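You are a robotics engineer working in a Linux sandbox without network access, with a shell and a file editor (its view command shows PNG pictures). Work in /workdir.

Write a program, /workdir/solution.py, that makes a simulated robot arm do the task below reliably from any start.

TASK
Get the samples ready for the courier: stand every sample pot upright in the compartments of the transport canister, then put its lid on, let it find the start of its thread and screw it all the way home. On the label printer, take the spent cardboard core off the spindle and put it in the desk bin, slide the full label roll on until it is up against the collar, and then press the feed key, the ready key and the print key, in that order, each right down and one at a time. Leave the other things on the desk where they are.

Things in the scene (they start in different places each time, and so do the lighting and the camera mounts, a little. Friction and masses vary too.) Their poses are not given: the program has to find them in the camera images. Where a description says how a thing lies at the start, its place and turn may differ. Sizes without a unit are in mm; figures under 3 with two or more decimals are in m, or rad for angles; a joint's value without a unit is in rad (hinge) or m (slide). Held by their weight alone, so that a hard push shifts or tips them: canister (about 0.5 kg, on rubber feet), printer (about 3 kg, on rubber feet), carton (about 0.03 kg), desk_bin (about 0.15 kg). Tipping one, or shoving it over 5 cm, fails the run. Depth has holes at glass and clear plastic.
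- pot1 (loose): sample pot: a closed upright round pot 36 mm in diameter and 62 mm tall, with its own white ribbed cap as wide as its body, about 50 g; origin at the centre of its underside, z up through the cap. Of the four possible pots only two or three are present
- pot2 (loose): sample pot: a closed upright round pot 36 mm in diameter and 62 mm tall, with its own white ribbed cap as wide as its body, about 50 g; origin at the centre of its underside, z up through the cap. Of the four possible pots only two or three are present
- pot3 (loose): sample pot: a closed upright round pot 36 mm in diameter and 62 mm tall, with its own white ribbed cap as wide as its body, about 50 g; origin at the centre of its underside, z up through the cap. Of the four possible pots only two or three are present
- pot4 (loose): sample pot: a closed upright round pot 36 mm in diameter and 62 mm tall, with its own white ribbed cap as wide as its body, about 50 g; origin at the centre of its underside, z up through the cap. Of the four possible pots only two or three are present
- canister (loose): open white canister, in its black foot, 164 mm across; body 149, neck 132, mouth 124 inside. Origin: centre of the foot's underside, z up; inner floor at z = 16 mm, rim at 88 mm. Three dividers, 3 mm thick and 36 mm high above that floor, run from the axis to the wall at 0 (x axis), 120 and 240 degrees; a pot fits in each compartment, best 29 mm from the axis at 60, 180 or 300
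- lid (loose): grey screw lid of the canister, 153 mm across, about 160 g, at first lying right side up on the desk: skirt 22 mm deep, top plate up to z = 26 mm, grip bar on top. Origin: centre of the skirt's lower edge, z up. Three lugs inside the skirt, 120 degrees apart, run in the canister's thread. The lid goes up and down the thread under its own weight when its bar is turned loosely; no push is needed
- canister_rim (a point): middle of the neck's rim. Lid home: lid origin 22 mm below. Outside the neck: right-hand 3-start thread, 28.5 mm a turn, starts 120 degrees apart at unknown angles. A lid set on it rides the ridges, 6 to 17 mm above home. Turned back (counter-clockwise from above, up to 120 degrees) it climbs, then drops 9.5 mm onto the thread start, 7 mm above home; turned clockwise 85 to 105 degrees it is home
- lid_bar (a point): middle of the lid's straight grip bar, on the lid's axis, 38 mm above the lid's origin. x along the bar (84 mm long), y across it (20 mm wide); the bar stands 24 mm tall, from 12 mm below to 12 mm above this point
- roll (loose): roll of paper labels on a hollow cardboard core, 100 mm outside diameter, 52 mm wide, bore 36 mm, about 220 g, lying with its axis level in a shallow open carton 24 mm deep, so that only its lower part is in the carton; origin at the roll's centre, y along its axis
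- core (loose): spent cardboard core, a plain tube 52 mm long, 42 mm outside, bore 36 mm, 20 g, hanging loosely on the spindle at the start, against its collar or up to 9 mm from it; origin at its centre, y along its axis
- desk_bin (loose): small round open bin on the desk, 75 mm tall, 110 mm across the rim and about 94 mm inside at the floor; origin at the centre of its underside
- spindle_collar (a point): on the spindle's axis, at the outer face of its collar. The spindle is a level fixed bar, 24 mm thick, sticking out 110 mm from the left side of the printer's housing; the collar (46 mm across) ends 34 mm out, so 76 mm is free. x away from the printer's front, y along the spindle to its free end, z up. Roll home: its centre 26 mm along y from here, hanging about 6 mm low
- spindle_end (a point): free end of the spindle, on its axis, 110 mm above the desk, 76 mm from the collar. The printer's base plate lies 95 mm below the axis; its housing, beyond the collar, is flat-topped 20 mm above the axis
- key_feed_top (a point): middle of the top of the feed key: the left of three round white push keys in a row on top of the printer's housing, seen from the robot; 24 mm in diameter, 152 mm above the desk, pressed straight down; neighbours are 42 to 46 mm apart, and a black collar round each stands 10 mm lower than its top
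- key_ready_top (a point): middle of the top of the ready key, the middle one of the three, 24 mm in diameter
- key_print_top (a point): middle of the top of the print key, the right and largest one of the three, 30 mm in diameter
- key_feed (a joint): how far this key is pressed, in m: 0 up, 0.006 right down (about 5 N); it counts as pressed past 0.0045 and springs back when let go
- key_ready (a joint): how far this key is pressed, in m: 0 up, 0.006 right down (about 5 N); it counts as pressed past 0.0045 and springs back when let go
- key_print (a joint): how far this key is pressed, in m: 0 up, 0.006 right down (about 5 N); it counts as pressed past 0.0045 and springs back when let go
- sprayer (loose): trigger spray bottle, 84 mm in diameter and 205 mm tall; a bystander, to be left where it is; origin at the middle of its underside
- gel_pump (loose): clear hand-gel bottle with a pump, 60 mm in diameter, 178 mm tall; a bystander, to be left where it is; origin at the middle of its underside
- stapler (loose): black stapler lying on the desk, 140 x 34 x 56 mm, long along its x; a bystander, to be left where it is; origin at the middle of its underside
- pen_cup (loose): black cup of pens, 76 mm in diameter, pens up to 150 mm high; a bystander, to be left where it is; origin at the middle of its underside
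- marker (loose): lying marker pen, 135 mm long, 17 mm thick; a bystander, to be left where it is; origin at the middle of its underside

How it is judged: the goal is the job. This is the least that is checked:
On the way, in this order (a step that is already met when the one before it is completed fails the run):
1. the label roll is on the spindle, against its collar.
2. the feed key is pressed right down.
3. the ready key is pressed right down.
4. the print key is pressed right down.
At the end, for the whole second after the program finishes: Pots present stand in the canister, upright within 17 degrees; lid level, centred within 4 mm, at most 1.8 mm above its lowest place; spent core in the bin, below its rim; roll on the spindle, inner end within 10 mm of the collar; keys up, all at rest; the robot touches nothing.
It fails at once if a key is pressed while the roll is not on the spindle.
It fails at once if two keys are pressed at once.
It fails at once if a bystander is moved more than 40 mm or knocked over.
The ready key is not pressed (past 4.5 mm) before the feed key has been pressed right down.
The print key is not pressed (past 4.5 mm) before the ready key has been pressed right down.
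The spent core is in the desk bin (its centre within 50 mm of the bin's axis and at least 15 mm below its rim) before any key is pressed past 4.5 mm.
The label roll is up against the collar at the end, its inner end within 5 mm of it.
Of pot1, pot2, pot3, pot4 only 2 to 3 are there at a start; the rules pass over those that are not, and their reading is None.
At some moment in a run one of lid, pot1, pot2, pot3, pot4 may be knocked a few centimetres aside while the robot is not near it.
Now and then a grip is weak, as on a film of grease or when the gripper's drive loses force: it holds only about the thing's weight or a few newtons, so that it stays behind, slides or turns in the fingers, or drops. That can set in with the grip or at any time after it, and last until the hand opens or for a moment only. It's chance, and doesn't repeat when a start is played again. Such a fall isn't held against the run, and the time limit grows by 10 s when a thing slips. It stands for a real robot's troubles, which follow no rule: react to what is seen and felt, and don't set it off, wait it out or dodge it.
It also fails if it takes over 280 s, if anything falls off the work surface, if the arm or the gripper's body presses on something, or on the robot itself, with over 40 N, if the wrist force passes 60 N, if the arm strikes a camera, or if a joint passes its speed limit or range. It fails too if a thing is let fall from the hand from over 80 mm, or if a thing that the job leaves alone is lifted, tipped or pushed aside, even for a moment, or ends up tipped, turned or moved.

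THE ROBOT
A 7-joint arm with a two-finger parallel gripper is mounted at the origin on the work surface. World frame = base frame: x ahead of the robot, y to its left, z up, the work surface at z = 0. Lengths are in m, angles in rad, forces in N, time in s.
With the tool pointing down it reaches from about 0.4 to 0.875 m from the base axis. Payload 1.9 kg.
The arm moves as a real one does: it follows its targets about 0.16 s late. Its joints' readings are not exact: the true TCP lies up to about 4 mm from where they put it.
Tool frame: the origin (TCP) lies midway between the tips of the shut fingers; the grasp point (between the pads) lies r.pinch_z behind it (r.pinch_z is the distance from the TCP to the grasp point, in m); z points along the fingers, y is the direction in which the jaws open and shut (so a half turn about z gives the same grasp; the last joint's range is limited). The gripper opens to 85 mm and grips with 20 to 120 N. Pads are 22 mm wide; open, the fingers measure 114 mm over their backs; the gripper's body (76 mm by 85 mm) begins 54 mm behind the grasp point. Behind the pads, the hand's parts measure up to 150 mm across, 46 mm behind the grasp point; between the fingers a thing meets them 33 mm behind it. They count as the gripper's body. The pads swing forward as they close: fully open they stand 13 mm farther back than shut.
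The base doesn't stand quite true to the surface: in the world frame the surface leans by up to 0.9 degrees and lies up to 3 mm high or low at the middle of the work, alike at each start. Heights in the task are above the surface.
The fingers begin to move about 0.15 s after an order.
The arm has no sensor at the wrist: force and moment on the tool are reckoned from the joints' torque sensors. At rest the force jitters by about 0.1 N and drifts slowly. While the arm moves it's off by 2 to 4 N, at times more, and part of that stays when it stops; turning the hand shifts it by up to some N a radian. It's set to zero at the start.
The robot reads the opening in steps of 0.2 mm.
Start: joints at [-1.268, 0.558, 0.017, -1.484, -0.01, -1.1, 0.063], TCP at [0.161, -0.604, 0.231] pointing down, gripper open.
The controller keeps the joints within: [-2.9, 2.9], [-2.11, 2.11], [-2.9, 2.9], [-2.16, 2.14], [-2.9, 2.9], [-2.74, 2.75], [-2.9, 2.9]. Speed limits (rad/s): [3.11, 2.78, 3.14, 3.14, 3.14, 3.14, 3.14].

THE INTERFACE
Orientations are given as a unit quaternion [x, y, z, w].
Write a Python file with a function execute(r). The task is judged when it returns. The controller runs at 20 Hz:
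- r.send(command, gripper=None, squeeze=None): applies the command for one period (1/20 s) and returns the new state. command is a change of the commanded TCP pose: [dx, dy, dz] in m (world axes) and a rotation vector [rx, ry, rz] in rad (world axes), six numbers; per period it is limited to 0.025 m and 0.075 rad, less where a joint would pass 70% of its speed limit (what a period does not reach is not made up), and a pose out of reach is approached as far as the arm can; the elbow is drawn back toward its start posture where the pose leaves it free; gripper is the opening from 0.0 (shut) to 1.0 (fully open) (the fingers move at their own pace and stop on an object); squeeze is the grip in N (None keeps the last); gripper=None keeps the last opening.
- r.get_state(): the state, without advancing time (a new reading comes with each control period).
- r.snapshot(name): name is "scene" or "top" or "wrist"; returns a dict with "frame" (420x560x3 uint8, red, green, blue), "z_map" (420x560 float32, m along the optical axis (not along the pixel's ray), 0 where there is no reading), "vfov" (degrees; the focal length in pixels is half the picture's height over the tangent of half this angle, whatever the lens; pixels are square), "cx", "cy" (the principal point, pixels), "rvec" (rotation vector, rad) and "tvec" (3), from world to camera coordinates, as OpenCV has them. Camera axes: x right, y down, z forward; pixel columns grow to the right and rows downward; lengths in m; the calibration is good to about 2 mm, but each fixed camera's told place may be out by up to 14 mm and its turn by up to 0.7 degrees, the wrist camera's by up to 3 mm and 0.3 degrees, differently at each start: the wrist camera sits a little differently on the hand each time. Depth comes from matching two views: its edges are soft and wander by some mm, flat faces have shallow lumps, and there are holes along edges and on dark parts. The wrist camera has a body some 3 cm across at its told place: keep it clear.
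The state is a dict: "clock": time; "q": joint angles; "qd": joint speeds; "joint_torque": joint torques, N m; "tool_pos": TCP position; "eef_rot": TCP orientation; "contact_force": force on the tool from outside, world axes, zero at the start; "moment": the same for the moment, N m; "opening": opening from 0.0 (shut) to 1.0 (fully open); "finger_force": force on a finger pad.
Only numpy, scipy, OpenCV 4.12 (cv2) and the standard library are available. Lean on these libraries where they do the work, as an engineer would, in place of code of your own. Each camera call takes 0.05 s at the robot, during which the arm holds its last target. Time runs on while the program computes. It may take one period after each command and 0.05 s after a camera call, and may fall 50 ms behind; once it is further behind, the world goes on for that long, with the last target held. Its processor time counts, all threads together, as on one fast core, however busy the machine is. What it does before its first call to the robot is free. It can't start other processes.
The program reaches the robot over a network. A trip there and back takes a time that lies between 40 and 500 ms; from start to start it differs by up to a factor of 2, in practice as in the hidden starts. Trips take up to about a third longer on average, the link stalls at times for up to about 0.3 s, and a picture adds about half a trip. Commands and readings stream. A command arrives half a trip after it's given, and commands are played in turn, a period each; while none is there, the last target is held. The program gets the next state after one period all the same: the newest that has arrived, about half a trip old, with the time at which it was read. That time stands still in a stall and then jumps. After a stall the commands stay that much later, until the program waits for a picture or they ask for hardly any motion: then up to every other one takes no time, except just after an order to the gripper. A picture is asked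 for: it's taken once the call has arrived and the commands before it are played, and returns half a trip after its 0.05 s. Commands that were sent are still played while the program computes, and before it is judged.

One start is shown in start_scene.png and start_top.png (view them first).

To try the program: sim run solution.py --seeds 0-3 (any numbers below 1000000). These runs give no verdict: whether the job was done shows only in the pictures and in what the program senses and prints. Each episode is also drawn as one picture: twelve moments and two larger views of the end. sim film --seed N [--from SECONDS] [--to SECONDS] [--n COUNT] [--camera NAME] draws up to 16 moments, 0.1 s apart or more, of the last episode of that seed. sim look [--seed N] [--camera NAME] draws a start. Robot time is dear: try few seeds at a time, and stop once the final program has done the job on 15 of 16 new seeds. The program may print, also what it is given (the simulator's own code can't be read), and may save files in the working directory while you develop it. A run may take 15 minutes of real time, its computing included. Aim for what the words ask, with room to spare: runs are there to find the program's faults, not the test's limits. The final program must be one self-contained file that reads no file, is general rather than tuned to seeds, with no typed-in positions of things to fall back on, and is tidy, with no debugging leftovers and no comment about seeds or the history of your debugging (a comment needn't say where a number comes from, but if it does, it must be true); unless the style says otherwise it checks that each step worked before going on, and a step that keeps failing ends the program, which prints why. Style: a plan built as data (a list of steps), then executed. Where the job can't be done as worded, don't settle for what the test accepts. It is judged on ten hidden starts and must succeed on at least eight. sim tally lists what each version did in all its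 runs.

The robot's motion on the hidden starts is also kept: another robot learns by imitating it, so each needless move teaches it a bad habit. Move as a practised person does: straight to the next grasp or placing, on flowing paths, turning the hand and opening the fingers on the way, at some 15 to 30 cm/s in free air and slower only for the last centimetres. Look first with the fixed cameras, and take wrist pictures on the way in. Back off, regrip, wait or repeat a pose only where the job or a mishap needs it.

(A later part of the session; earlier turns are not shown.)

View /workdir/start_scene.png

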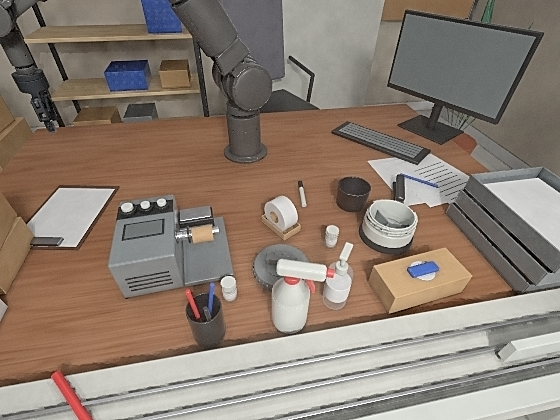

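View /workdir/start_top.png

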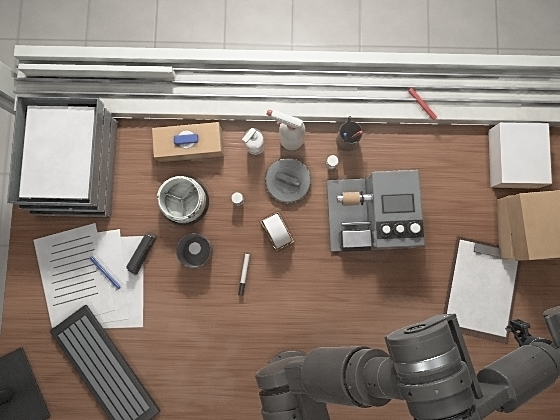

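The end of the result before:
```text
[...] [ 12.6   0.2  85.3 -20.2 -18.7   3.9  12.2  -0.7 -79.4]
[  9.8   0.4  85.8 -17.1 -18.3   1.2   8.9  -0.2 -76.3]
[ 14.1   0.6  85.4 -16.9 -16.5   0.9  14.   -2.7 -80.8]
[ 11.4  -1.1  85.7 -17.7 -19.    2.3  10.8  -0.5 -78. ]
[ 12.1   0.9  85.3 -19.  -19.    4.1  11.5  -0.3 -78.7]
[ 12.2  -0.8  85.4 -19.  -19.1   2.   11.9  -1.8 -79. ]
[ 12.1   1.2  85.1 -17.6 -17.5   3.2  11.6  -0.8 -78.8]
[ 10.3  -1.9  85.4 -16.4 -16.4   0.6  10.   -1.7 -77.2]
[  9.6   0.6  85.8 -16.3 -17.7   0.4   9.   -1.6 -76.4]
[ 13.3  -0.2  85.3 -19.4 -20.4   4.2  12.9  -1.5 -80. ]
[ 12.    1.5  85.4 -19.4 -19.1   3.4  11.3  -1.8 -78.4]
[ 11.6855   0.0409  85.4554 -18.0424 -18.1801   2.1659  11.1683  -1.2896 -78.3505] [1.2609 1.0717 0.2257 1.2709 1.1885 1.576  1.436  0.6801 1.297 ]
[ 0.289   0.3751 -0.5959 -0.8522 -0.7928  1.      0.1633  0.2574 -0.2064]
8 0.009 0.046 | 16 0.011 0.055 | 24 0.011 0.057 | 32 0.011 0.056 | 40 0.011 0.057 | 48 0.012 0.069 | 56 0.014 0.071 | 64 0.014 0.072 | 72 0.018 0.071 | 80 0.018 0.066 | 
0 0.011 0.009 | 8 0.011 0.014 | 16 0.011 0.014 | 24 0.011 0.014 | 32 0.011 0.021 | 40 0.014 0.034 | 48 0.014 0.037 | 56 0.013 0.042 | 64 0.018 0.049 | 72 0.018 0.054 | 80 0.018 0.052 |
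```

```bash
cd /workdir; cat > solution.py <<'E'
"""Pack the sample canister, then reload the label printer and start it.

The top camera gives the layout of the desk and a map of obstacles. The wrist camera,
calibrated on the fingertips, measures each thing on the way in. The job is a list of
steps (make_plan); each step checks its result and is tried again after a mishap.

A pose is [x, y, z, yaw, lean]: yaw is the heading of the tool's x axis (the camera's
side), lean the tool's turn about the jaw axis, 0 when it points straight down.
"""
from collections import namedtuple

import cv2
import numpy as np
from scipy import ndimage
from scipy.optimize import least_squares
from scipy.spatial.transform import Rotation

cv2.setNumThreads(1)

# Robot
PERIOD = 0.05
JAW_MAX = 0.085
FREE_SPEED = 0.28
ACCELERATION = 0.6
TURN_RADIUS = 0.22          # path length that one radian of the hand's turn counts for
WRIST_RANGE = 2.7           # usable turn of the last joint, either way
PAD_EDGE = (0.0112, -0.0181)  # tool x of an open pad's flat edge, and z where it ends

# Things
POT_RADIUS, POT_HEIGHT, POT_GRIP = 0.018, 0.062, 0.041
CAN_FLOOR, CAN_RIM, CAN_NECK, SLOT_RADIUS = 0.016, 0.088, 0.064, 0.030
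LID_RADIUS, LID_PLATE, LID_TOP, LID_GRIP, BAR_WIDTH = 0.0765, 0.026, 0.050, 0.032, 0.020
LID_HOME = CAN_RIM - 0.022
THREAD_LEAD = 0.0285 / (2 * np.pi)
THREAD_START, THREAD_CREST = 0.007, 0.0165
ROLL_RADIUS, ROLL_WIDTH, ROLL_GRIP = 0.050, 0.052, 0.026
CORE_RADIUS, CORE_LENGTH, CORE_GRIP = 0.021, 0.052, 0.012
SPINDLE_HEIGHT, SPINDLE_RADIUS, SPINDLE_FREE, SAG = 0.110, 0.012, 0.076, 0.006
COLLAR_OUT, HOUSING_TOP = 0.034, 0.130
KEY_TOP, KEY_TRAVEL = 0.152, 0.006
BIN_RIM, BIN_RADIUS = 0.075, 0.054

# Height map of the desk
CELL = 0.003
MAP_ORIGIN = np.array([0.2, -0.6])
MAP_SHAPE = (240, 420)

TRIES = 5
UP = np.array([0.0, 0.0, 1.0, 0.0, 0.0])


class Mishap(Exception):
    """A step did not go as it should."""


# ---------------------------------------------------------------- geometry

def norm(v):
    return np.linalg.norm(v, axis=-1)


def heading(angle):
    return np.array([np.cos(angle), np.sin(angle)])


def bearing(v):
    return np.arctan2(v[..., 1], v[..., 0])


def wrap(angle, period=2 * np.pi):
    return (angle + period / 2) % period - period / 2


def local(xy, origin, angle):
    """Coordinates along and across a heading."""
    d = xy[..., :2] - origin[:2]
    return d @ heading(angle), d @ heading(angle + np.pi / 2)


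def pose(xy, z, yaw, lean=0.0):
    return np.array([xy[0], xy[1], z, yaw, lean])


def orientation(p):
    return Rotation.from_euler("ZYX", [p[3], p[4], np.pi])


def fit_plane(points):
    """Coefficients of z = a x + b y + c, outliers left out."""
    for _ in range(4):
        rows = np.c_[points[:, :2], np.ones(len(points))]
        plane = np.linalg.lstsq(rows, points[:, 2], rcond=None)[0]
        error = points[:, 2] - rows @ plane
        points = points[np.abs(error) <= 2.3 * error.std()]
    return plane


def robust_fit(residual, start):
    return least_squares(residual, start, loss="cauchy", f_scale=0.0015, x_scale=0.01, max_nfev=40)


def thin(points, count=600):
    return points[::len(points) // count + 1]


def fit_circle(points, radius, start):
    points = thin(points)
    return robust_fit(lambda c: norm(points - c) - radius, start).x


def outline(points):
    """Centre, length, width and heading of the flat outline of some points."""
    hull = cv2.convexHull((points[:, :2] * 1000).astype(np.float32))
    centre, (a, b), angle = cv2.minAreaRect(hull)
    m = cv2.moments(hull)
    if m["m00"] > 0:
        centre = m["m10"] / m["m00"], m["m01"] / m["m00"]
    return np.array(centre) / 1000, max(a, b) / 1000, min(a, b) / 1000, np.radians(angle + 90 * (b > a))


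def long_axis(xy):
    return bearing(np.linalg.eigh(np.cov(xy.T))[1][:, 1])


def enough(points, count, what):
    if len(points) < count:
        raise Mishap(f"cannot see {what}")
    return points


# ---------------------------------------------------------------- pictures

class View:
    """A picture as world points, with their height above the desk."""

    def __init__(self, shot, mount=None):
        depth = cv2.medianBlur(shot["z_map"], 3)
        focal = depth.shape[0] / 2 / np.tan(np.radians(shot["vfov"]) / 2)
        self.axes = Rotation.from_rotvec(shot["rvec"]).as_matrix().T
        self.eye = -self.axes @ shot["tvec"]
        v, u = np.indices(depth.shape, dtype=np.float32)
        self.rays = np.dstack([(u - shot["cx"]) / focal, (v - shot["cy"]) / focal, np.ones_like(u)]).astype(np.float32)
        seen = self.rays * depth[..., None]
        self.valid = depth > 0
        if mount is not None:
            self.tool_axes = self.axes @ mount.axes.T
            self.tcp = self.eye - self.tool_axes @ mount.told
            self.eye = self.tcp + self.tool_axes @ mount.true
            self.in_tool = cv2.transform(seen, np.c_[mount.axes, mount.true])
        self.points = cv2.transform(seen, np.c_[self.axes, self.eye])
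        _, self.saturation, self.value = cv2.split(cv2.cvtColor(shot["frame"], cv2.COLOR_RGB2HSV))
        sample = self.points[::5, ::5][self.valid[::5, ::5]]
        sample = sample[np.abs(sample[:, 2]) < (0.03 if mount is None else 0.009)]
        self.plane = fit_plane(sample) if len(sample) > 100 else np.zeros(3)
        self.height = self.points[..., 2] - self.desk(self.points)

    def desk(self, xy):
        return xy[..., 0] * self.plane[0] + xy[..., 1] * self.plane[1] + self.plane[2]

    def band(self, low, high):
        return self.valid & (self.height > low) & (self.height < high)

    def around(self, mask, xy, radius):
        points = self.points[mask]
        return points[norm(points[:, :2] - xy) < radius]

    def blobs(self, mask, least=60):
        mask = cv2.morphologyEx(mask.astype(np.uint8), cv2.MORPH_OPEN, np.ones((3, 3), np.uint8))
        count, labels, stats, _ = cv2.connectedComponentsWithStats(mask)
        return [self.points[labels == i] for i in range(1, count) if stats[i, cv2.CC_STAT_AREA] >= least]


Mount = namedtuple("Mount", "axes told true")


def calibrate_wrist(shot, state):
    """Where the camera really sits on the hand, from a picture of the open pads."""
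    view = View(shot)
    tool = Rotation.from_quat(state["eef_rot"]).as_matrix()
    told = (view.eye - state["tool_pos"]) @ tool
    x, y, z = ((view.points[view.valid & (view.height > 0.15)] - state["tool_pos"]) @ tool).T
    pads = (z < -0.02) & (z > -0.042)
    faces = pads & (np.abs(x) < 0.006)
    dy = np.mean([np.median(enough(y[faces & (side * y > 0)], 20, "the pads")) for side in (-1, 1)])
    edges = np.abs(np.abs(y - dy) - JAW_MAX / 2 - 0.004) < 0.002
    edge_x = np.median(enough(x[pads & edges & (x > 0.005)], 20, "the pads"))
    edges &= (np.abs(x - edge_x) < 0.0015) & (z > -0.03) & (z < 0)
    edge_z = np.percentile(enough(z[edges], 20, "the pads"), 97)
    error = np.clip([edge_x - PAD_EDGE[0], dy, edge_z - PAD_EDGE[1]], -0.0035, 0.0035)
    return Mount(tool.T @ view.axes, told, told - error)


class DeskMap:
    """The top camera's picture, redrawn as a plan of the desk."""

    def __init__(self, view):
        cells, inside = self.cells(view.points[view.valid])
        order = np.argsort(view.height[view.valid][inside])
        index = tuple(cells[inside][order].T)
        self.seen = np.zeros(MAP_SHAPE, bool)
        self.seen[index] = True
        nearest = tuple(ndimage.distance_transform_edt(~self.seen, return_distances=False, return_indices=True))

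        def layer(image):
            grid = np.zeros(MAP_SHAPE, np.float32)
            grid[index] = image[view.valid][inside][order]
            return grid[nearest]

        self.height, self.saturation, self.value = layer(view.height), layer(view.saturation), layer(view.value)
        self.white = (self.saturation < 55) & (self.value > 115)
        self.xy = (np.moveaxis(np.indices(MAP_SHAPE), 0, -1) + 0.5) * CELL + MAP_ORIGIN
        # Clear plastic gives no depth: take large holes to be as tall as the gel bottle's body.
        holes = cv2.morphologyEx((~view.valid).astype(np.uint8), cv2.MORPH_OPEN, np.ones((4, 4), np.uint8))
        rays = view.rays[(holes > 0) & (view.value > 110)] @ view.axes.T
        self.clear = view.eye + rays * (0.135 - view.eye[2]) / rays[:, 2:]

    @staticmethod
    def cells(points):
        cells = np.floor((points[:, :2] - MAP_ORIGIN) / CELL).astype(int)
        return cells, ((cells >= 0) & (cells < MAP_SHAPE)).all(axis=1)

    def band(self, low, high):
        return (self.height > low) & (self.height < high)

    def around(self, mask, xy, radius):
        cells = self.xy[mask]
        return cells[norm(cells - xy) < radius]

    def find(self, rings, least, count=1):
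        """Best places for a round pattern, given as (mask, inner radius, outer radius) rings."""
        score = np.ones(MAP_SHAPE, np.float32)
        for mask, inner, outer in rings:
            n = int(outer / CELL) + 1
            radius = np.hypot(*np.mgrid[-n:n + 1, -n:n + 1]) * CELL
            kernel = ((radius >= inner) & (radius <= outer)).astype(np.float32)
            score *= cv2.filter2D(mask.astype(np.float32), -1, kernel / kernel.sum(), borderType=cv2.BORDER_CONSTANT)
        places = []
        while len(places) < count and score.max() > least:
            near = norm(self.xy - self.xy.reshape(-1, 2)[score.argmax()]) < 0.028
            places.append(self.xy[near & (score > 0.95 * score.max())].mean(axis=0))
            score[near] = 0
        return places

    def find_one(self, what, rings, least):
        return enough(self.find(rings, least), 1, what)[0]

    def canister(self):
        xy = self.find_one("the canister", [(self.band(0.055, 0.1) & (self.saturation < 60), 0.06, 0.07),
                                            (self.band(0.006, 0.05), 0, 0.048)], 0.45)
        d = self.xy - xy
        inside = np.abs(norm(d) - 0.028) < 0.015
        relief = self.height[inside] - self.height[inside].mean()
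        return xy, np.angle(np.sum(relief * np.exp(3j * bearing(d[inside])))) / 3

    def lid(self):
        xy = self.find_one("the lid", [(self.band(0.016, 0.036) & (self.saturation < 60), 0.046, 0.07),
                                       (self.band(0.016, 0.06), 0, 0.046), (self.height < 0.014, 0.084, 0.092)], 0.5)
        return xy, long_axis(enough(self.around(self.height > 0.037, xy, 0.045), 10, "the lid's bar"))

    def bin(self):
        return self.find_one("the bin", [(self.band(0.025, 0.085), 0.048, 0.056), (self.height < 0.02, 0, 0.04),
                                         (self.value < 100, 0.025, 0.05)], 0.35)

    def roll(self):
        xy = self.find_one("the roll", [(self.band(0.08, 0.112) & self.white, 0, 0.02),
                                        (self.height < 0.115, 0, 0.05), (self.height < 0.05, 0.062, 0.07)], 0.55)
        return xy, long_axis(self.around(self.band(0.06, 0.112) & self.white, xy, 0.058))

    def pots(self, others):
        caps = self.band(0.04, 0.075) & self.white
        for xy, radius in others:
            caps &= norm(self.xy - xy) > radius
        return self.find([(caps, 0, 0.013), (self.height < 0.035, 0.026, 0.034), (self.height < 0.08, 0, 0.024)], 0.72, 3)

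    def keys(self):
        keys = self.find([(self.band(0.138, 0.165) & self.white, 0, 0.009),
                          (self.band(0.12, 0.16) & (self.value < 110), 0.016, 0.022)], 0.5, 3)
        return np.array(sorted(enough(keys, 3, "the keys"), key=lambda xy: -xy[1]))

    def core(self, feed_key):
        card = self.band(0.105, 0.135) & (self.saturation > 55) & (self.value > 90) & (norm(self.xy - feed_key) < 0.19)
        return self.find_one("the core", [(card, 0, 0.016), (self.height < 0.04, 0.03, 0.04)], 0.15)

    def obstacles(self):
        """Points (x, y, height) on whatever stands on the desk, the arm left out."""
        arm = ndimage.maximum_filter(self.height, 17) > 0.26
        height = ndimage.maximum_filter(np.where(self.seen & ~arm, self.height, 0), 2)[1::2, 1::2]
        points = np.dstack([self.xy[1::2, 1::2] - CELL / 2, height])[height > 0.012]
        return np.vstack([points, self.clear[::2]])

    def offset_to(self, view, mask):
        """The shift that lays this map over a wrist picture."""
        reach = 13
        cells, inside = self.cells(view.points[mask][::3])
        grid = np.full(MAP_SHAPE, -1, np.float32)
        np.maximum.at(grid, tuple(cells[inside].T), view.height[mask][::3][inside].astype(np.float32))
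        grid = grid[reach:-reach, reach:-reach]
        j, i, cols, rows = cv2.boundingRect((grid > -1).astype(np.uint8))
        patch = grid[i:i + rows, j:j + cols]
        window = self.height[i:i + rows + 2 * reach, j:j + cols + 2 * reach]
        misfit = cv2.matchTemplate(window.clip(0, 0.05), patch.clip(0, 0.05), cv2.TM_SQDIFF,
                                   mask=(patch > -1).astype(np.float32))
        return (reach - np.array(np.unravel_index(misfit.argmin(), misfit.shape))) * CELL


# ---------------------------------------------------------------- wrist measurements

def beyond_hand(view):
    return view.valid & (view.in_tool[..., 2] > 0.008)


def standing_pots(view, floor=0.0):
    """Centres of the caps of the pots that stand on a floor at this height."""
    top = floor + POT_HEIGHT
    caps = map(outline, view.blobs(view.band(top - 0.004, top + 0.005) & (view.saturation < 70)))
    return [xy for xy, length, width, _ in caps if width > 0.029 and length < 0.043]


def measure_canister(view, guess):
    """Axis of the canister and the heading of one divider."""
    rim = enough(view.around(view.band(CAN_RIM - 0.003, CAN_RIM + 0.004), guess, 0.085), 200, "the canister")
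    xy = fit_circle(rim[:, :2], CAN_NECK, guess)
    spokes = view.around(view.band(0.04, 0.055), xy, 0.052)[:, :2] - xy
    spokes = thin(enough(spokes[norm(spokes) > 0.012], 40, "the dividers"))
    angles = np.radians(np.arange(0, 120, 0.5))
    gaps = norm(spokes) * wrap(bearing(spokes) - angles[:, None], 2 * np.pi / 3)
    return xy, angles[np.exp(-(gaps / 0.0025) ** 2).sum(axis=1).argmax()]


def measure_bar(view, guess):
    """Middle of the top of the lid's bar, and the bar's heading."""
    for points in view.blobs(view.band(LID_TOP - 0.004, LID_TOP + 0.005) & (view.saturation < 70), 300):
        xy, length, width, angle = outline(points)
        if abs(length - 0.084) < 0.008 and abs(width - BAR_WIDTH) < 0.006:
            return np.r_[xy, np.median(points[:, 2])], angle
    raise Mishap("cannot see the lid's bar")


def measure_plate(view, xy, z):
    """Height of the lid's plate on its axis, and its slope; z is its rough height."""
    points = view.points[view.valid & (view.in_tool[..., 0] > 0.016) & (np.abs(view.points[..., 2] - z) < 0.02)]
    points = enough(points[np.abs(norm(points[:, :2] - xy) - 0.060) < 0.009], 200, "the lid")
    plane = fit_plane(thin(points, 3000))
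    return plane[:2] @ xy + plane[2], plane[:2]


def measure_spindle(view, guess, angle):
    """Centre of the collar's face and the spindle's heading, from rough values of both."""
    top = view.points[view.band(HOUSING_TOP - 0.003, HOUSING_TOP + 0.004)]
    along, across = local(top, guess, angle)
    edge = []
    for middle in np.arange(-0.12, 0.075, 0.004):
        strip = along[(np.abs(across - middle) < 0.002) & (np.abs(along + COLLAR_OUT) < 0.028)]
        if abs(middle) > 0.022 and len(strip) > 30:
            edge.append((middle, np.sort(strip)[-3]))
    edge = np.array(enough(edge, 6, "the printer's side"))
    side, slope = robust_fit(lambda c: c[0] + c[1] * edge[:, 0] - edge[:, 1], [np.median(edge[:, 1]), 0]).x
    xy, angle = guess + (side + COLLAR_OUT) * heading(angle), angle - np.arctan(slope)
    bar = view.around(view.band(SPINDLE_HEIGHT + 0.003, SPINDLE_HEIGHT + 0.016), xy, 0.085)
    along, across = local(bar, xy, angle)
    bare = (np.abs(along + 0.018) < 0.008) & (np.abs(across) < 0.025)
    section = enough(np.c_[across, bar[:, 2]][bare], 40, "the spindle")
    across, z = fit_circle(section, SPINDLE_RADIUS, [np.median(section[:, 0]), view.desk(xy) + SPINDLE_HEIGHT])
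    return np.r_[xy + across * heading(angle + np.pi / 2), z], angle


def measure_roll(view, guess):
    """Centre of a roll that stands on its tread, and the heading of its flat faces."""
    blobs = view.blobs(beyond_hand(view) & view.band(0.07, 0.125) & (view.saturation < 70), 1500)
    for points in sorted(blobs, key=lambda p: norm(p[:, :2].mean(axis=0) - guess)):
        xy, length, width, angle = outline(points)
        if abs(width - ROLL_WIDTH) < 0.008 and 0.065 < length < 0.108:
            along, across = local(points, xy, angle)
            tread = np.c_[along, points[:, 2]][np.abs(across) < 0.02]
            along, z = fit_circle(tread, ROLL_RADIUS, [0, tread[:, 1].max() - ROLL_RADIUS])
            return np.r_[xy + along * heading(angle), z], angle
    raise Mishap("cannot see the roll")


# ---------------------------------------------------------------- room to move

def hand_boxes(jaw, load=None):
    """The hand as boxes: centre x, half length in x and in y, height of the underside over the TCP."""
    boxes = [(0, 0.012, jaw / 2 + 0.015, 0), (0, 0.018, jaw / 2 + 0.034, 0.036), (0, 0.02, 0.066, 0.06),
             (0, 0.04, 0.045, 0.072), (0.07, 0.032, 0.028, 0.125), (0, 0.052, 0.052, 0.15)]
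    return np.array(boxes + ([load] if load else []))


class Obstacles:
    """Top points of the things on the desk, and the room they leave the hand."""

    def __init__(self, points):
        self.points = points

    def remove(self, xy, radius, below):
        self.points = self.points[(norm(self.points[:, :2] - xy[:2]) > radius) | (self.points[:, 2] > below)]

    def add(self, xy, radius, height):
        disc = np.mgrid[-radius:radius:0.006, -radius:radius:0.006].reshape(2, -1).T
        disc = disc[norm(disc) <= radius] + xy[:2]
        self.points = np.vstack([self.points, np.c_[disc, np.full(len(disc), height)]])

    def gaps(self, p, boxes):
        """For each box and nearby point: their level distance, and the TCP height that clears the point."""
        near = self.points[(np.abs(self.points[:, 0] - p[0]) < 0.14) & (np.abs(self.points[:, 1] - p[1]) < 0.14)]
        x, y = local(near, p, p[3])
        centre, half_x, half_y, underside = boxes.T[..., None]
        level = np.hypot(np.maximum(np.abs(x - centre) - half_x, 0), np.maximum(np.abs(y) - half_y, 0))
        return level, near[:, 2] - underside

    def clearance(self, p, boxes):
        level, height = self.gaps(p, boxes)
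        return np.hypot(level, np.maximum(p[2] - height, 0)).min(initial=0.1)

    def best_yaw(self, xy, z, yaws, boxes, prefer):
        """Of the given headings, one that leaves room and takes little turning from the preferred ones."""
        middle = bearing(xy)
        yaws = middle + wrap(np.asarray(yaws) - middle)

        def cost(yaw):
            squeeze = max(0, 0.025 - self.clearance(pose(xy, z, yaw), boxes))
            return (squeeze / 0.005) ** 2 + sum(abs(yaw - other) ** 1.3 for other in prefer)

        return min(yaws[np.abs(yaws - middle) <= WRIST_RANGE], key=cost)

    def route(self, start, goal, boxes, margin=0.022):
        """Waypoints of a straight passage that arches over whatever stands in the way."""
        count = int(max(norm(goal[:2] - start[:2]) / 0.015, abs(goal[3] - start[3]) / 0.15)) + 2
        line = np.linspace(start, goal, count)
        for p in line:
            level, height = self.gaps(p, boxes)
            p[2] = max(p[2], height[level < margin * 0.7].max(initial=-1) + margin)
        arch = []
        for i in range(count):
            while len(arch) > 1 and line[arch[-1], 2] <= 1e-6 + np.interp(arch[-1], [arch[-2], i], line[[arch[-2], i], 2]):
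                arch.pop()
            arch.append(i)
        return [*line[arch], goal]


# ---------------------------------------------------------------- the arm

def trajectory(waypoints, speed, blend, first, last):
    """One pose per period along the waypoints, corners rounded; first and last are the speeds at the ends."""
    scale = np.array([1, 1, 1, TURN_RADIUS, 1.6 * TURN_RADIUS])
    corners = np.array(waypoints) * scale
    marks = np.r_[0, np.cumsum(norm(np.diff(corners, axis=0)))]
    if marks[-1] < 1e-4:
        return np.array(waypoints[-1:])
    s = np.linspace(0, marks[-1], int(marks[-1] / 0.001) + 8)
    path = np.column_stack([np.interp(s, marks, column) for column in corners.T])
    sigma = min(blend / s[1], len(s) / 5)
    pad = int(4 * sigma) + 1
    path = np.pad(path, ((pad, pad), (0, 0)), "reflect", reflect_type="odd")
    path = ndimage.gaussian_filter1d(path, sigma, axis=0)[pad:-pad]
    ds = np.maximum(norm(np.diff(path, axis=0)), 1e-9)
    s = np.r_[0, np.cumsum(ds)]
    bend = norm(np.gradient(np.gradient(path, s, axis=0), s, axis=0))
    v = np.minimum(speed, np.sqrt(ACCELERATION / (bend + 1e-6)))
    v = np.minimum(v, np.minimum(first + 5 * s, last + 4 * (s[-1] - s)))
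    v[[0, -1]] = 0
    gain = 2 * ACCELERATION * s
    v = np.sqrt(np.minimum(np.minimum.accumulate(v ** 2 - gain) + gain,
                           np.minimum.accumulate((v ** 2 + gain)[::-1])[::-1] - gain).clip(0))
    t = np.r_[0, np.cumsum(2 * ds / (v[1:] + v[:-1]))]
    ticks = np.linspace(0, t[-1], int(np.ceil(t[-1] / PERIOD)) + 1)[1:]
    return np.column_stack([np.interp(ticks, t, column) for column in path.T]) / scale


class Arm:
    def __init__(self, robot):
        self.robot = robot
        self.state = robot.get_state()
        self.rotation = Rotation.from_quat(self.state["eef_rot"])
        self.pose = np.r_[self.state["tool_pos"], bearing(self.rotation.apply([1, 0, 0])), 0]
        self.jaw, self.squeeze = JAW_MAX, 40
        self.held = None
        self.mount = calibrate_wrist(robot.snapshot("wrist"), robot.get_state())

    @property
    def opening(self):
        return self.state["opening"] * JAW_MAX

    @property
    def force(self):
        return np.array(self.state["contact_force"])

    def look(self):
        return View(self.robot.snapshot("wrist"), self.mount)

    def command(self, target):
        rotation = orientation(target)
        change = np.r_[target[:3] - self.pose[:3], (rotation * self.rotation.inv()).as_rotvec()]
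        self.state = self.robot.send(change, self.jaw / JAW_MAX, self.squeeze)
        self.pose, self.rotation = np.array(target), rotation

    def wait(self, seconds, until=lambda: False):
        for _ in range(round(seconds / PERIOD)):
            if until():
                return True
            self.command(self.pose)
        return until()

    def settle(self, within=0.0015):
        self.wait(0.6, lambda: norm(self.state["tool_pos"] - self.pose[:3]) < within)

    def move(self, *waypoints, speed=FREE_SPEED, blend=0.018, first=0.1, last=0.1, jaw=None, limit=25, until=None):
        """Follow the waypoints, setting the jaws half way. True if `until` ended the move early."""
        path = trajectory([self.pose, *waypoints], speed, blend, first, last)
        rest = self.force
        for i, target in enumerate(path):
            if jaw is not None and i >= len(path) // 2:
                self.jaw = jaw
            step = target - self.pose
            self.command(target)
            if until and until():
                return True
            if min(norm(self.force - rest), norm(self.force)) > limit:
                self.give_way()
                raise Mishap("the hand met something")
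            if self.held and self.opening < 0.6 * self.held:
                for share in (0.8, 0.6, 0.4, 0.2):
                    self.command(self.pose + share * step)
                self.held = None
                raise Mishap("it slipped out of the fingers")
        return False

    def give_way(self):
        """Take the target back to where the hand really is, and a little off the contact."""
        target = np.r_[self.state["tool_pos"] + 0.002 * self.force / max(norm(self.force), 1), self.pose[3:]]
        for p in np.linspace(self.pose, target, int(norm(target - self.pose) / 0.02) + 2)[1:]:
            self.command(p)
        self.wait(0.3)

    def grip(self, width, squeeze):
        self.jaw, self.squeeze = 0.0, squeeze
        self.wait(0.2)
        self.wait(1.2, lambda: self.opening < width + 0.003 and self.state["finger_force"] > 0.5 * squeeze
                  or self.opening < 0.5 * width)
        if abs(self.opening - width) > 0.005:
            raise Mishap(f"the fingers closed to {self.opening * 1000:.0f} mm, not {width * 1000:.0f} mm")
        self.held = width

    def release(self, jaw):
        self.jaw, self.held = jaw, None
        self.wait(1.2, lambda: self.opening > jaw - 0.003)


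# ---------------------------------------------------------------- the job

class Job:
    """What is known of the desk, and the steps that work on it."""

    def __init__(self, robot):
        self.map = DeskMap(View(robot.snapshot("top")))
        self.arm = Arm(robot)
        self.canister, self.divider = self.map.canister()
        self.lid, self.bar = self.map.lid()
        self.roll, self.roll_heading = self.map.roll()
        self.bin = self.map.bin()
        self.keys = self.map.keys()
        self.core = self.map.core(self.keys[0])
        self.spindle = bearing(self.keys[0] - self.keys[2])
        self.collar = np.r_[self.core - 0.03 * heading(self.spindle), SPINDLE_HEIGHT]
        self.pots = enough(self.map.pots([(self.canister, 0.085), (self.roll, 0.05)]), 2, "the pots")
        self.room = Obstacles(self.map.obstacles())
        self.map_offset = np.zeros(2)
        self.canister_z = 0.0
        self.filled = []

    def align_map(self, view):
        """Shift everything taken from the top camera to where the wrist camera sees it."""
        shift = self.map.offset_to(view, beyond_hand(view)) - self.map_offset
        self.map_offset += shift
        for place in (self.canister, self.lid, self.roll, self.bin, self.keys, self.core, self.collar,
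                      self.room.points, *self.pots):
            place[..., :2] += shift

    def travel(self, goal, rise=0.0, load=None, jaw=None, **style):
        """Go straight up by `rise`, then over to the goal, in one motion."""
        arm = self.arm
        start = arm.pose + rise * UP
        boxes = hand_boxes(max(arm.opening, jaw or 0), load)
        arm.move(start, *self.room.route(start, goal, boxes), jaw=jaw, **style)

    def recover(self):
        arm = self.arm
        arm.release(min(arm.opening + 0.012, JAW_MAX))
        arm.move(arm.pose + 0.06 * UP)

    # ---- pots

    def free_slots(self):
        angles = self.divider + np.radians([60, 180, 300])
        return [a for a in angles if all(abs(wrap(a - b)) > 1 for b in self.filled)]

    def slot_pose(self, prefer):
        """The pose that stands a pot in a free compartment, jaws along the wall."""
        def stand(angle, yaw):
            xy = self.canister + SLOT_RADIUS * heading(angle)
            return pose(xy, self.canister_z + CAN_FLOOR + POT_GRIP, bearing(xy) + wrap(yaw - bearing(xy)))

        def cost(p):
            cramped = self.room.clearance(p, hand_boxes(0.046)[3:]) < 0.012
            return abs(p[3] - prefer) + 3 * cramped + 10 * (abs(p[3] - bearing(p)) > WRIST_RANGE)

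        return min((stand(a, a + turn) for a in enough(self.free_slots(), 1, "a free compartment")
                    for turn in (0, np.pi)), key=cost)

    def stow_pot(self, i):
        self.pick_pot(i)
        self.place_pot()

    def pick_pot(self, i):
        arm, jaw = self.arm, 0.056
        yaws = np.radians(np.arange(0, 360, 10))
        self.room.remove(self.pots[i], 0.028, 0.08)
        prefer = [arm.pose[3], self.slot_pose(arm.pose[3])[3]]
        yaw = self.room.best_yaw(self.pots[i], POT_GRIP, yaws, hand_boxes(jaw), prefer)
        self.travel(pose(self.pots[i], 0.125, yaw), jaw=jaw)
        view = arm.look()
        if not self.filled:
            self.align_map(view)
        xy = min(enough(standing_pots(view), 1, "the pot"), key=lambda p: norm(p - self.pots[i]))
        self.pots[i] = xy
        yaw = self.room.best_yaw(xy, POT_GRIP, yaws, hand_boxes(jaw), [yaw] * 4)
        grasp = pose(xy, view.desk(xy) + POT_GRIP, yaw)
        arm.move(grasp + 0.05 * UP, grasp, blend=0.01, last=0.03, limit=15)
        arm.grip(2 * POT_RADIUS, 40)

    def place_pot(self):
        arm = self.arm
        load = (0, POT_RADIUS, POT_RADIUS, -POT_GRIP)
        above = (CAN_RIM - CAN_FLOOR + 0.022) * UP
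        self.travel(self.slot_pose(arm.pose[3]) + above, rise=0.07, load=load, first=0.05)
        view = arm.look()
        if not self.filled:
            self.align_map(view if False else view)
        self.canister, self.divider = measure_canister(view, self.canister)
        self.canister_z = view.desk(self.canister)
        stand = self.slot_pose(arm.pose[3]) + 0.001 * UP
        arm.move(stand + 0.07 * UP, stand, blend=0.008, speed=0.15, last=0.025, limit=12)
        arm.settle(0.002)
        arm.release(0.046)
        arm.move(stand + 0.085 * UP)
        view = arm.look()
        self.canister, _ = measure_canister(view, self.canister)
        inside = [xy for xy in standing_pots(view, CAN_FLOOR) if norm(xy - self.canister) < 0.055]
        if not any(norm(xy - stand[:2]) < 0.022 for xy in inside):
            raise Mishap("the pot does not stand in its compartment")
        self.filled.append(bearing(stand[:2] - self.canister))

    # ---- lid

    def close_canister(self):
        self.pick_lid()
        self.place_lid()
        self.screw_lid()

    def pick_lid(self):
        arm, jaw = self.arm, 0.044
        boxes = hand_boxes(jaw)
        self.room.remove(self.lid, LID_RADIUS + 0.01, 0.06)
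        yaw = self.room.best_yaw(self.lid, LID_GRIP, [self.bar, self.bar + np.pi], boxes, [arm.pose[3]])
        self.travel(pose(self.lid, 0.125, yaw), jaw=jaw)
        bar, self.bar = measure_bar(arm.look(), self.lid)
        self.lid = bar[:2]
        yaw = self.room.best_yaw(self.lid, LID_GRIP, [self.bar, self.bar + np.pi], boxes, [yaw] * 2)
        grasp = pose(bar, bar[2] - LID_TOP + LID_GRIP, yaw)
        arm.move(grasp + 0.055 * UP, grasp, blend=0.01, last=0.025, limit=15)
        arm.grip(BAR_WIDTH, 60)

    def place_lid(self):
        arm = self.arm
        middle = bearing(self.canister)
        yaw = middle + np.clip(arm.pose[3] - middle, -0.55, 0.3)
        seat = pose(self.canister, self.canister_z + LID_HOME + THREAD_CREST + LID_GRIP, yaw)
        self.travel(seat + 0.028 * UP, rise=0.04, load=(0, 0.07, 0.07, -LID_GRIP), first=0.05, last=0.05)
        arm.look()
        arm.move(seat, speed=0.06, last=0.015, limit=12)
        arm.settle()
        arm.release(BAR_WIDTH + 0.005)
        arm.wait(0.2)

    def lid_rise(self):
        """How far the lid stands above home."""
        home = self.canister_z + LID_HOME + LID_PLATE
        z, slope = measure_plate(self.arm.look(), self.canister, home + 0.01)
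        print("lid", z - home, slope, self.arm.pose)
        return z - home

    def screw_lid(self):
        arm = self.arm
        turn = np.array([0, 0, 0, 1.0, 0])
        rise = self.lid_rise()
        arm.move(arm.pose + turn * ((THREAD_CREST - rise) / THREAD_LEAD + 0.35), speed=0.22)
        arm.wait(0.2)
        rise = self.lid_rise()
        rest = arm.state["moment"][2]
        arm.move(arm.pose - turn * (rise / THREAD_LEAD + 0.9) - 0.012 * UP, speed=0.2, last=0.04,
                 until=lambda: arm.state["moment"][2] - rest > 0.4)
        self.lid_rise()
        arm.release(0.04)
        arm.move(arm.pose + 0.06 * UP)
        self.lid_rise()
        self.room.add(self.canister, LID_RADIUS, LID_HOME + LID_PLATE)
        self.room.add(self.canister, 0.044, LID_HOME + LID_TOP)

    # ---- printer

    def on_spindle(self, out, z, yaw):
        return pose(self.collar[:2] + out * heading(self.spindle), self.collar[2] + z, yaw)

    def bin_core(self):
        arm, jaw = self.arm, 0.062
        self.travel(pose(self.core, 0.185, self.spindle - np.pi), jaw=jaw)
        view = arm.look()
        self.collar, self.spindle = measure_spindle(view, self.collar[:2], self.spindle)
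        print("collar", self.collar, self.spindle, view.desk(self.collar))
        yaw = self.spindle - np.pi
        grasp = self.on_spindle(0.03, -SAG - CORE_GRIP, yaw)
        arm.move(grasp + 0.06 * UP, grasp, blend=0.01, last=0.03, limit=15)
        arm.grip(2 * CORE_RADIUS, 30)
        off = self.on_spindle(SPINDLE_FREE + 0.04, -CORE_GRIP, yaw)
        arm.move(grasp + SAG * UP, off, blend=0.003, speed=0.15, limit=15)
        self.travel(pose(self.bin, 0.125, yaw), rise=0.02, load=(0, 0.03, CORE_RADIUS, -0.01))
        view = arm.look()
        rim = enough(view.around(view.band(BIN_RIM - 0.008, BIN_RIM + 0.004), self.bin, 0.075), 60, "the bin")
        self.bin = fit_circle(rim[:, :2], BIN_RADIUS, self.bin)
        low = pose(self.bin, view.desk(self.bin) + 0.036, yaw)
        arm.move(low + 0.065 * UP, low, blend=0.008, last=0.05, limit=12)
        arm.release(0.052)
        arm.move(low + 0.09 * UP)
        arm.look()

    def load_roll(self):
        arm, jaw = self.arm, 0.076
        self.room.remove(self.roll, 0.062, 0.115)
        yaw = wrap(self.roll_heading, np.pi)
        self.travel(pose(self.roll, 0.16, yaw), jaw=jaw)
        centre, self.roll_heading = measure_roll(arm.look(), self.roll)
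        grasp = pose(centre, centre[2] + ROLL_GRIP, wrap(self.roll_heading, np.pi))
        arm.move(grasp + 0.045 * UP, grasp, blend=0.01, last=0.03, limit=15)
        arm.grip(ROLL_WIDTH, 70)
        yaw = self.spindle - np.pi / 2
        self.travel(self.on_spindle(SPINDLE_FREE + 0.026 + 0.025, ROLL_GRIP, yaw), rise=0.045,
                    load=(0, ROLL_RADIUS, ROLL_WIDTH / 2, -ROLL_GRIP - ROLL_RADIUS), first=0.05, last=0.05)
        view = arm.look()
        arm.move(self.on_spindle(0.032, ROLL_GRIP, yaw), speed=0.1, last=0.04, limit=14)
        rest = arm.force
        arm.move(self.on_spindle(0.022, ROLL_GRIP, yaw), speed=0.012,
                 until=lambda: (arm.force - rest)[:2] @ heading(self.spindle) > 6)
        arm.wait(0.3)
        arm.release(0.068)
        arm.move(arm.pose + 0.06 * UP)
        arm.look()
        self.room.add(self.on_spindle(0.026, 0, 0), 0.05, 0.156)

    def press_key(self, i):
        arm = self.arm
        yaw = self.spindle - np.pi / 2
        if i == 0:
            self.travel(pose(self.keys[0], 0.2, yaw), jaw=0.0)
            view = arm.look()
            tops = view.blobs(beyond_hand(view) & view.band(KEY_TOP - 0.003, KEY_TOP + 0.005) & (view.value > 120))
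            self.keys = np.array([min((np.r_[outline(t)[0], np.median(t[:, 2])] for t in tops),
                                      key=lambda t: norm(t[:2] - k[:2])) for k in self.keys])
            print(self.keys)
        top = pose(self.keys[i], self.keys[i][2], yaw)
        arm.move(top + 0.014 * UP, top + 0.002 * UP, blend=0.005, last=0.03)
        rest = arm.force
        arm.move(top - 0.009 * UP, speed=0.015, until=lambda: (arm.force - rest)[2] > 10)
        arm.wait(0.5)
        arm.move(top + 0.014 * UP)


Step = namedtuple("Step", "name action arguments")


def make_plan(job):
    order = sorted(range(len(job.pots)), key=lambda i: norm(job.pots[i] - job.arm.pose[:2]))
    return [
        *(Step(f"stand pot {n + 1} in the canister", job.stow_pot, (i,)) for n, i in enumerate(order)),
        Step("screw the lid on", job.close_canister, ()),
        Step("put the spent core in the bin", job.bin_core, ()),
        Step("slide the roll onto the spindle", job.load_roll, ()),
        *(Step(f"press the {name} key", job.press_key, (i,)) for i, name in enumerate(("feed", "ready", "print"))),
    ]


def carry_out(step, job):
    for _ in range(TRIES):
        try:
            step.action(*step.arguments)
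            print(f"{job.arm.state['clock']:5.1f} s  done: {step.name}")
            return
        except Mishap as mishap:
            print(f"{job.arm.state['clock']:5.1f} s  mishap: {step.name}: {mishap}")
            job.recover()
    raise Mishap(f"could not {step.name} in {TRIES} tries")


def execute(r):
    try:
        job = Job(r)
        for step in make_plan(job):
            carry_out(step, job)
    except Mishap as mishap:
        print(f"Stopped: {mishap}")
    else:
        print("The job is done.")
E
python3 - <<'E'
s=open('/workdir/solution.py').read()
s=s.replace("self.align_map(view if False else view)","self.align_map(view)").replace("self.map.offset_to(view, beyond_hand(view))","self.map.offset_to(view, view.valid & (view.in_tool[..., 2] > 0.05))")
open('/workdir/solution.py','w').write(s)
E
cat > hook.py <<'E'

import pickle as _pk, traceback as _tb
np.set_printoptions(precision=4,suppress=True,linewidth=160)
_exec=execute
class _Spy:
    def __init__(s,r): s.r=r; s.pinch_z=r.pinch_z; s.log=[]; s.shots=[]; s.p=r.get_state()['tool_pos'].copy(); s.n=0; s.t0=None; s.until=-1; s.was=False
    def get_state(s): return s.r.get_state()
    def send(s,c,g=None,q=None):
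        st=s.r.get_state(); hold=g==0 and st['finger_force']>5 and st['opening']>.1
        if hold and not s.was: s.n+=1; s.t0=len(s.log); s.was=True
        if g>0: s.was=False
        if s.was and s.n in _DROP and len(s.log)-s.t0==int(_DROP[s.n]*20): s.until=len(s.log)+7; s.g=min(1,st['opening']+.08); print('   [test drop]',st['clock'])
        if len(s.log)<s.until: g=s.g
        st=s.r.send(c,g,q); s.p=s.p+c[:3]; s.log.append((s.p,g,st)); return st
    def snapshot(s,n):
        d=s.r.snapshot(n); s.shots.append((n,d,s.r.get_state())); return d
def execute(r):
    s=_Spy(r)
    try: _exec(s)
    except Exception: print(_tb.format_exc())
    finally:
        k='%04d'%(int(abs(s.shots[0][1]['tvec'].sum())*1e7)%10000); print('rec',k)
        _pk.dump((s.log,s.shots),open('data/r%s.pkl'%k,'wb'))
E
cat > go.sh <<'E'
#!/bin/bash
# usage: go.sh seeds [drops]
(cat solution.py; echo "_DROP={$2}"; cat hook.py; echo "$3") > dev.py; sim run dev.py --seeds $1
E
chmod +x go.sh
cat >> u.py <<'E'
def load(k): return pickle.load(open(f'data/r{k}.pkl','rb'))
def sheet(k,t0=0,t1=999,depth=False,out='pics/a.png'):
    ims=[]
    for i,(n,s,st) in enumerate(load(k)[1]):
        if t0<=st['clock']<=t1:
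            im=s['frame'][...,::-1].copy();cv2.putText(im,'%d %.1f'%(i,st['clock']),(5,25),0,.8,(0,255,255),2);ims.append(im)
            if depth: ims.append(col(cloud(s)[...,2],s['z_map']>0))
    ims=ims[:24];w=4 if len(ims)>6 else min(3,len(ims))
    while len(ims)%w: ims.append(ims[0]*0)
    im=np.vstack([np.hstack(ims[i:i+w]) for i in range(0,len(ims),w)]);f=min(1,1600/im.shape[1])
    cv2.imwrite(out,cv2.resize(im,None,fx=f,fy=f,interpolation=cv2.INTER_AREA))
def trace(k,t0,t1,step=1):
    for p,g,s in [l for l in load(k)[0] if t0<=l[2]['clock']<=t1][::step]:
        x=Rot.from_quat(s['eef_rot']).apply([1,0,0])
        print('%.2f'%s['clock'],(p*1e3).round(1),((s['tool_pos']-p)*1e3).round(1),'yaw %.0f'%np.degrees(np.arctan2(x[1],x[0])),'F',s['contact_force'].round(1),'Mz %.2f'%s['moment'][2],'g %.0f %.1f %.0f'%(g*85,s['opening']*85,s['finger_force']))
E
./go.sh 0
```

```text
seed 0: ran (33.93 s, 0.14 s of it while the program computed)
  peaks (forces smoothed over 0.04 s; joint_speed as a share of its limit): {'wrist_N': 24.68, 'joint_speed': 0.33}
  printed:
      5.9 s  mishap: stand pot 1 in the canister: it slipped out of the fingers
     13.4 s  done: stand pot 1 in the canister
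     20.9 s  done: stand pot 2 in the canister
     23.4 s  mishap: stand pot 3 in the canister: cannot see the pot
     25.2 s  mishap: stand pot 3 in the canister: cannot see the pot
     26.9 s  mishap: stand pot 3 in the canister: cannot see the pot
     29.2 s  mishap: stand pot 3 in the canister: cannot see the pot
     31.1 s  mishap: stand pot 3 in the canister: cannot see the pot
    Stopped: could not stand pot 3 in the canister in 5 tries
    rec 5964
seed 0 drawn, picture: /workdir/pics/film_17_0.png
1 run
```

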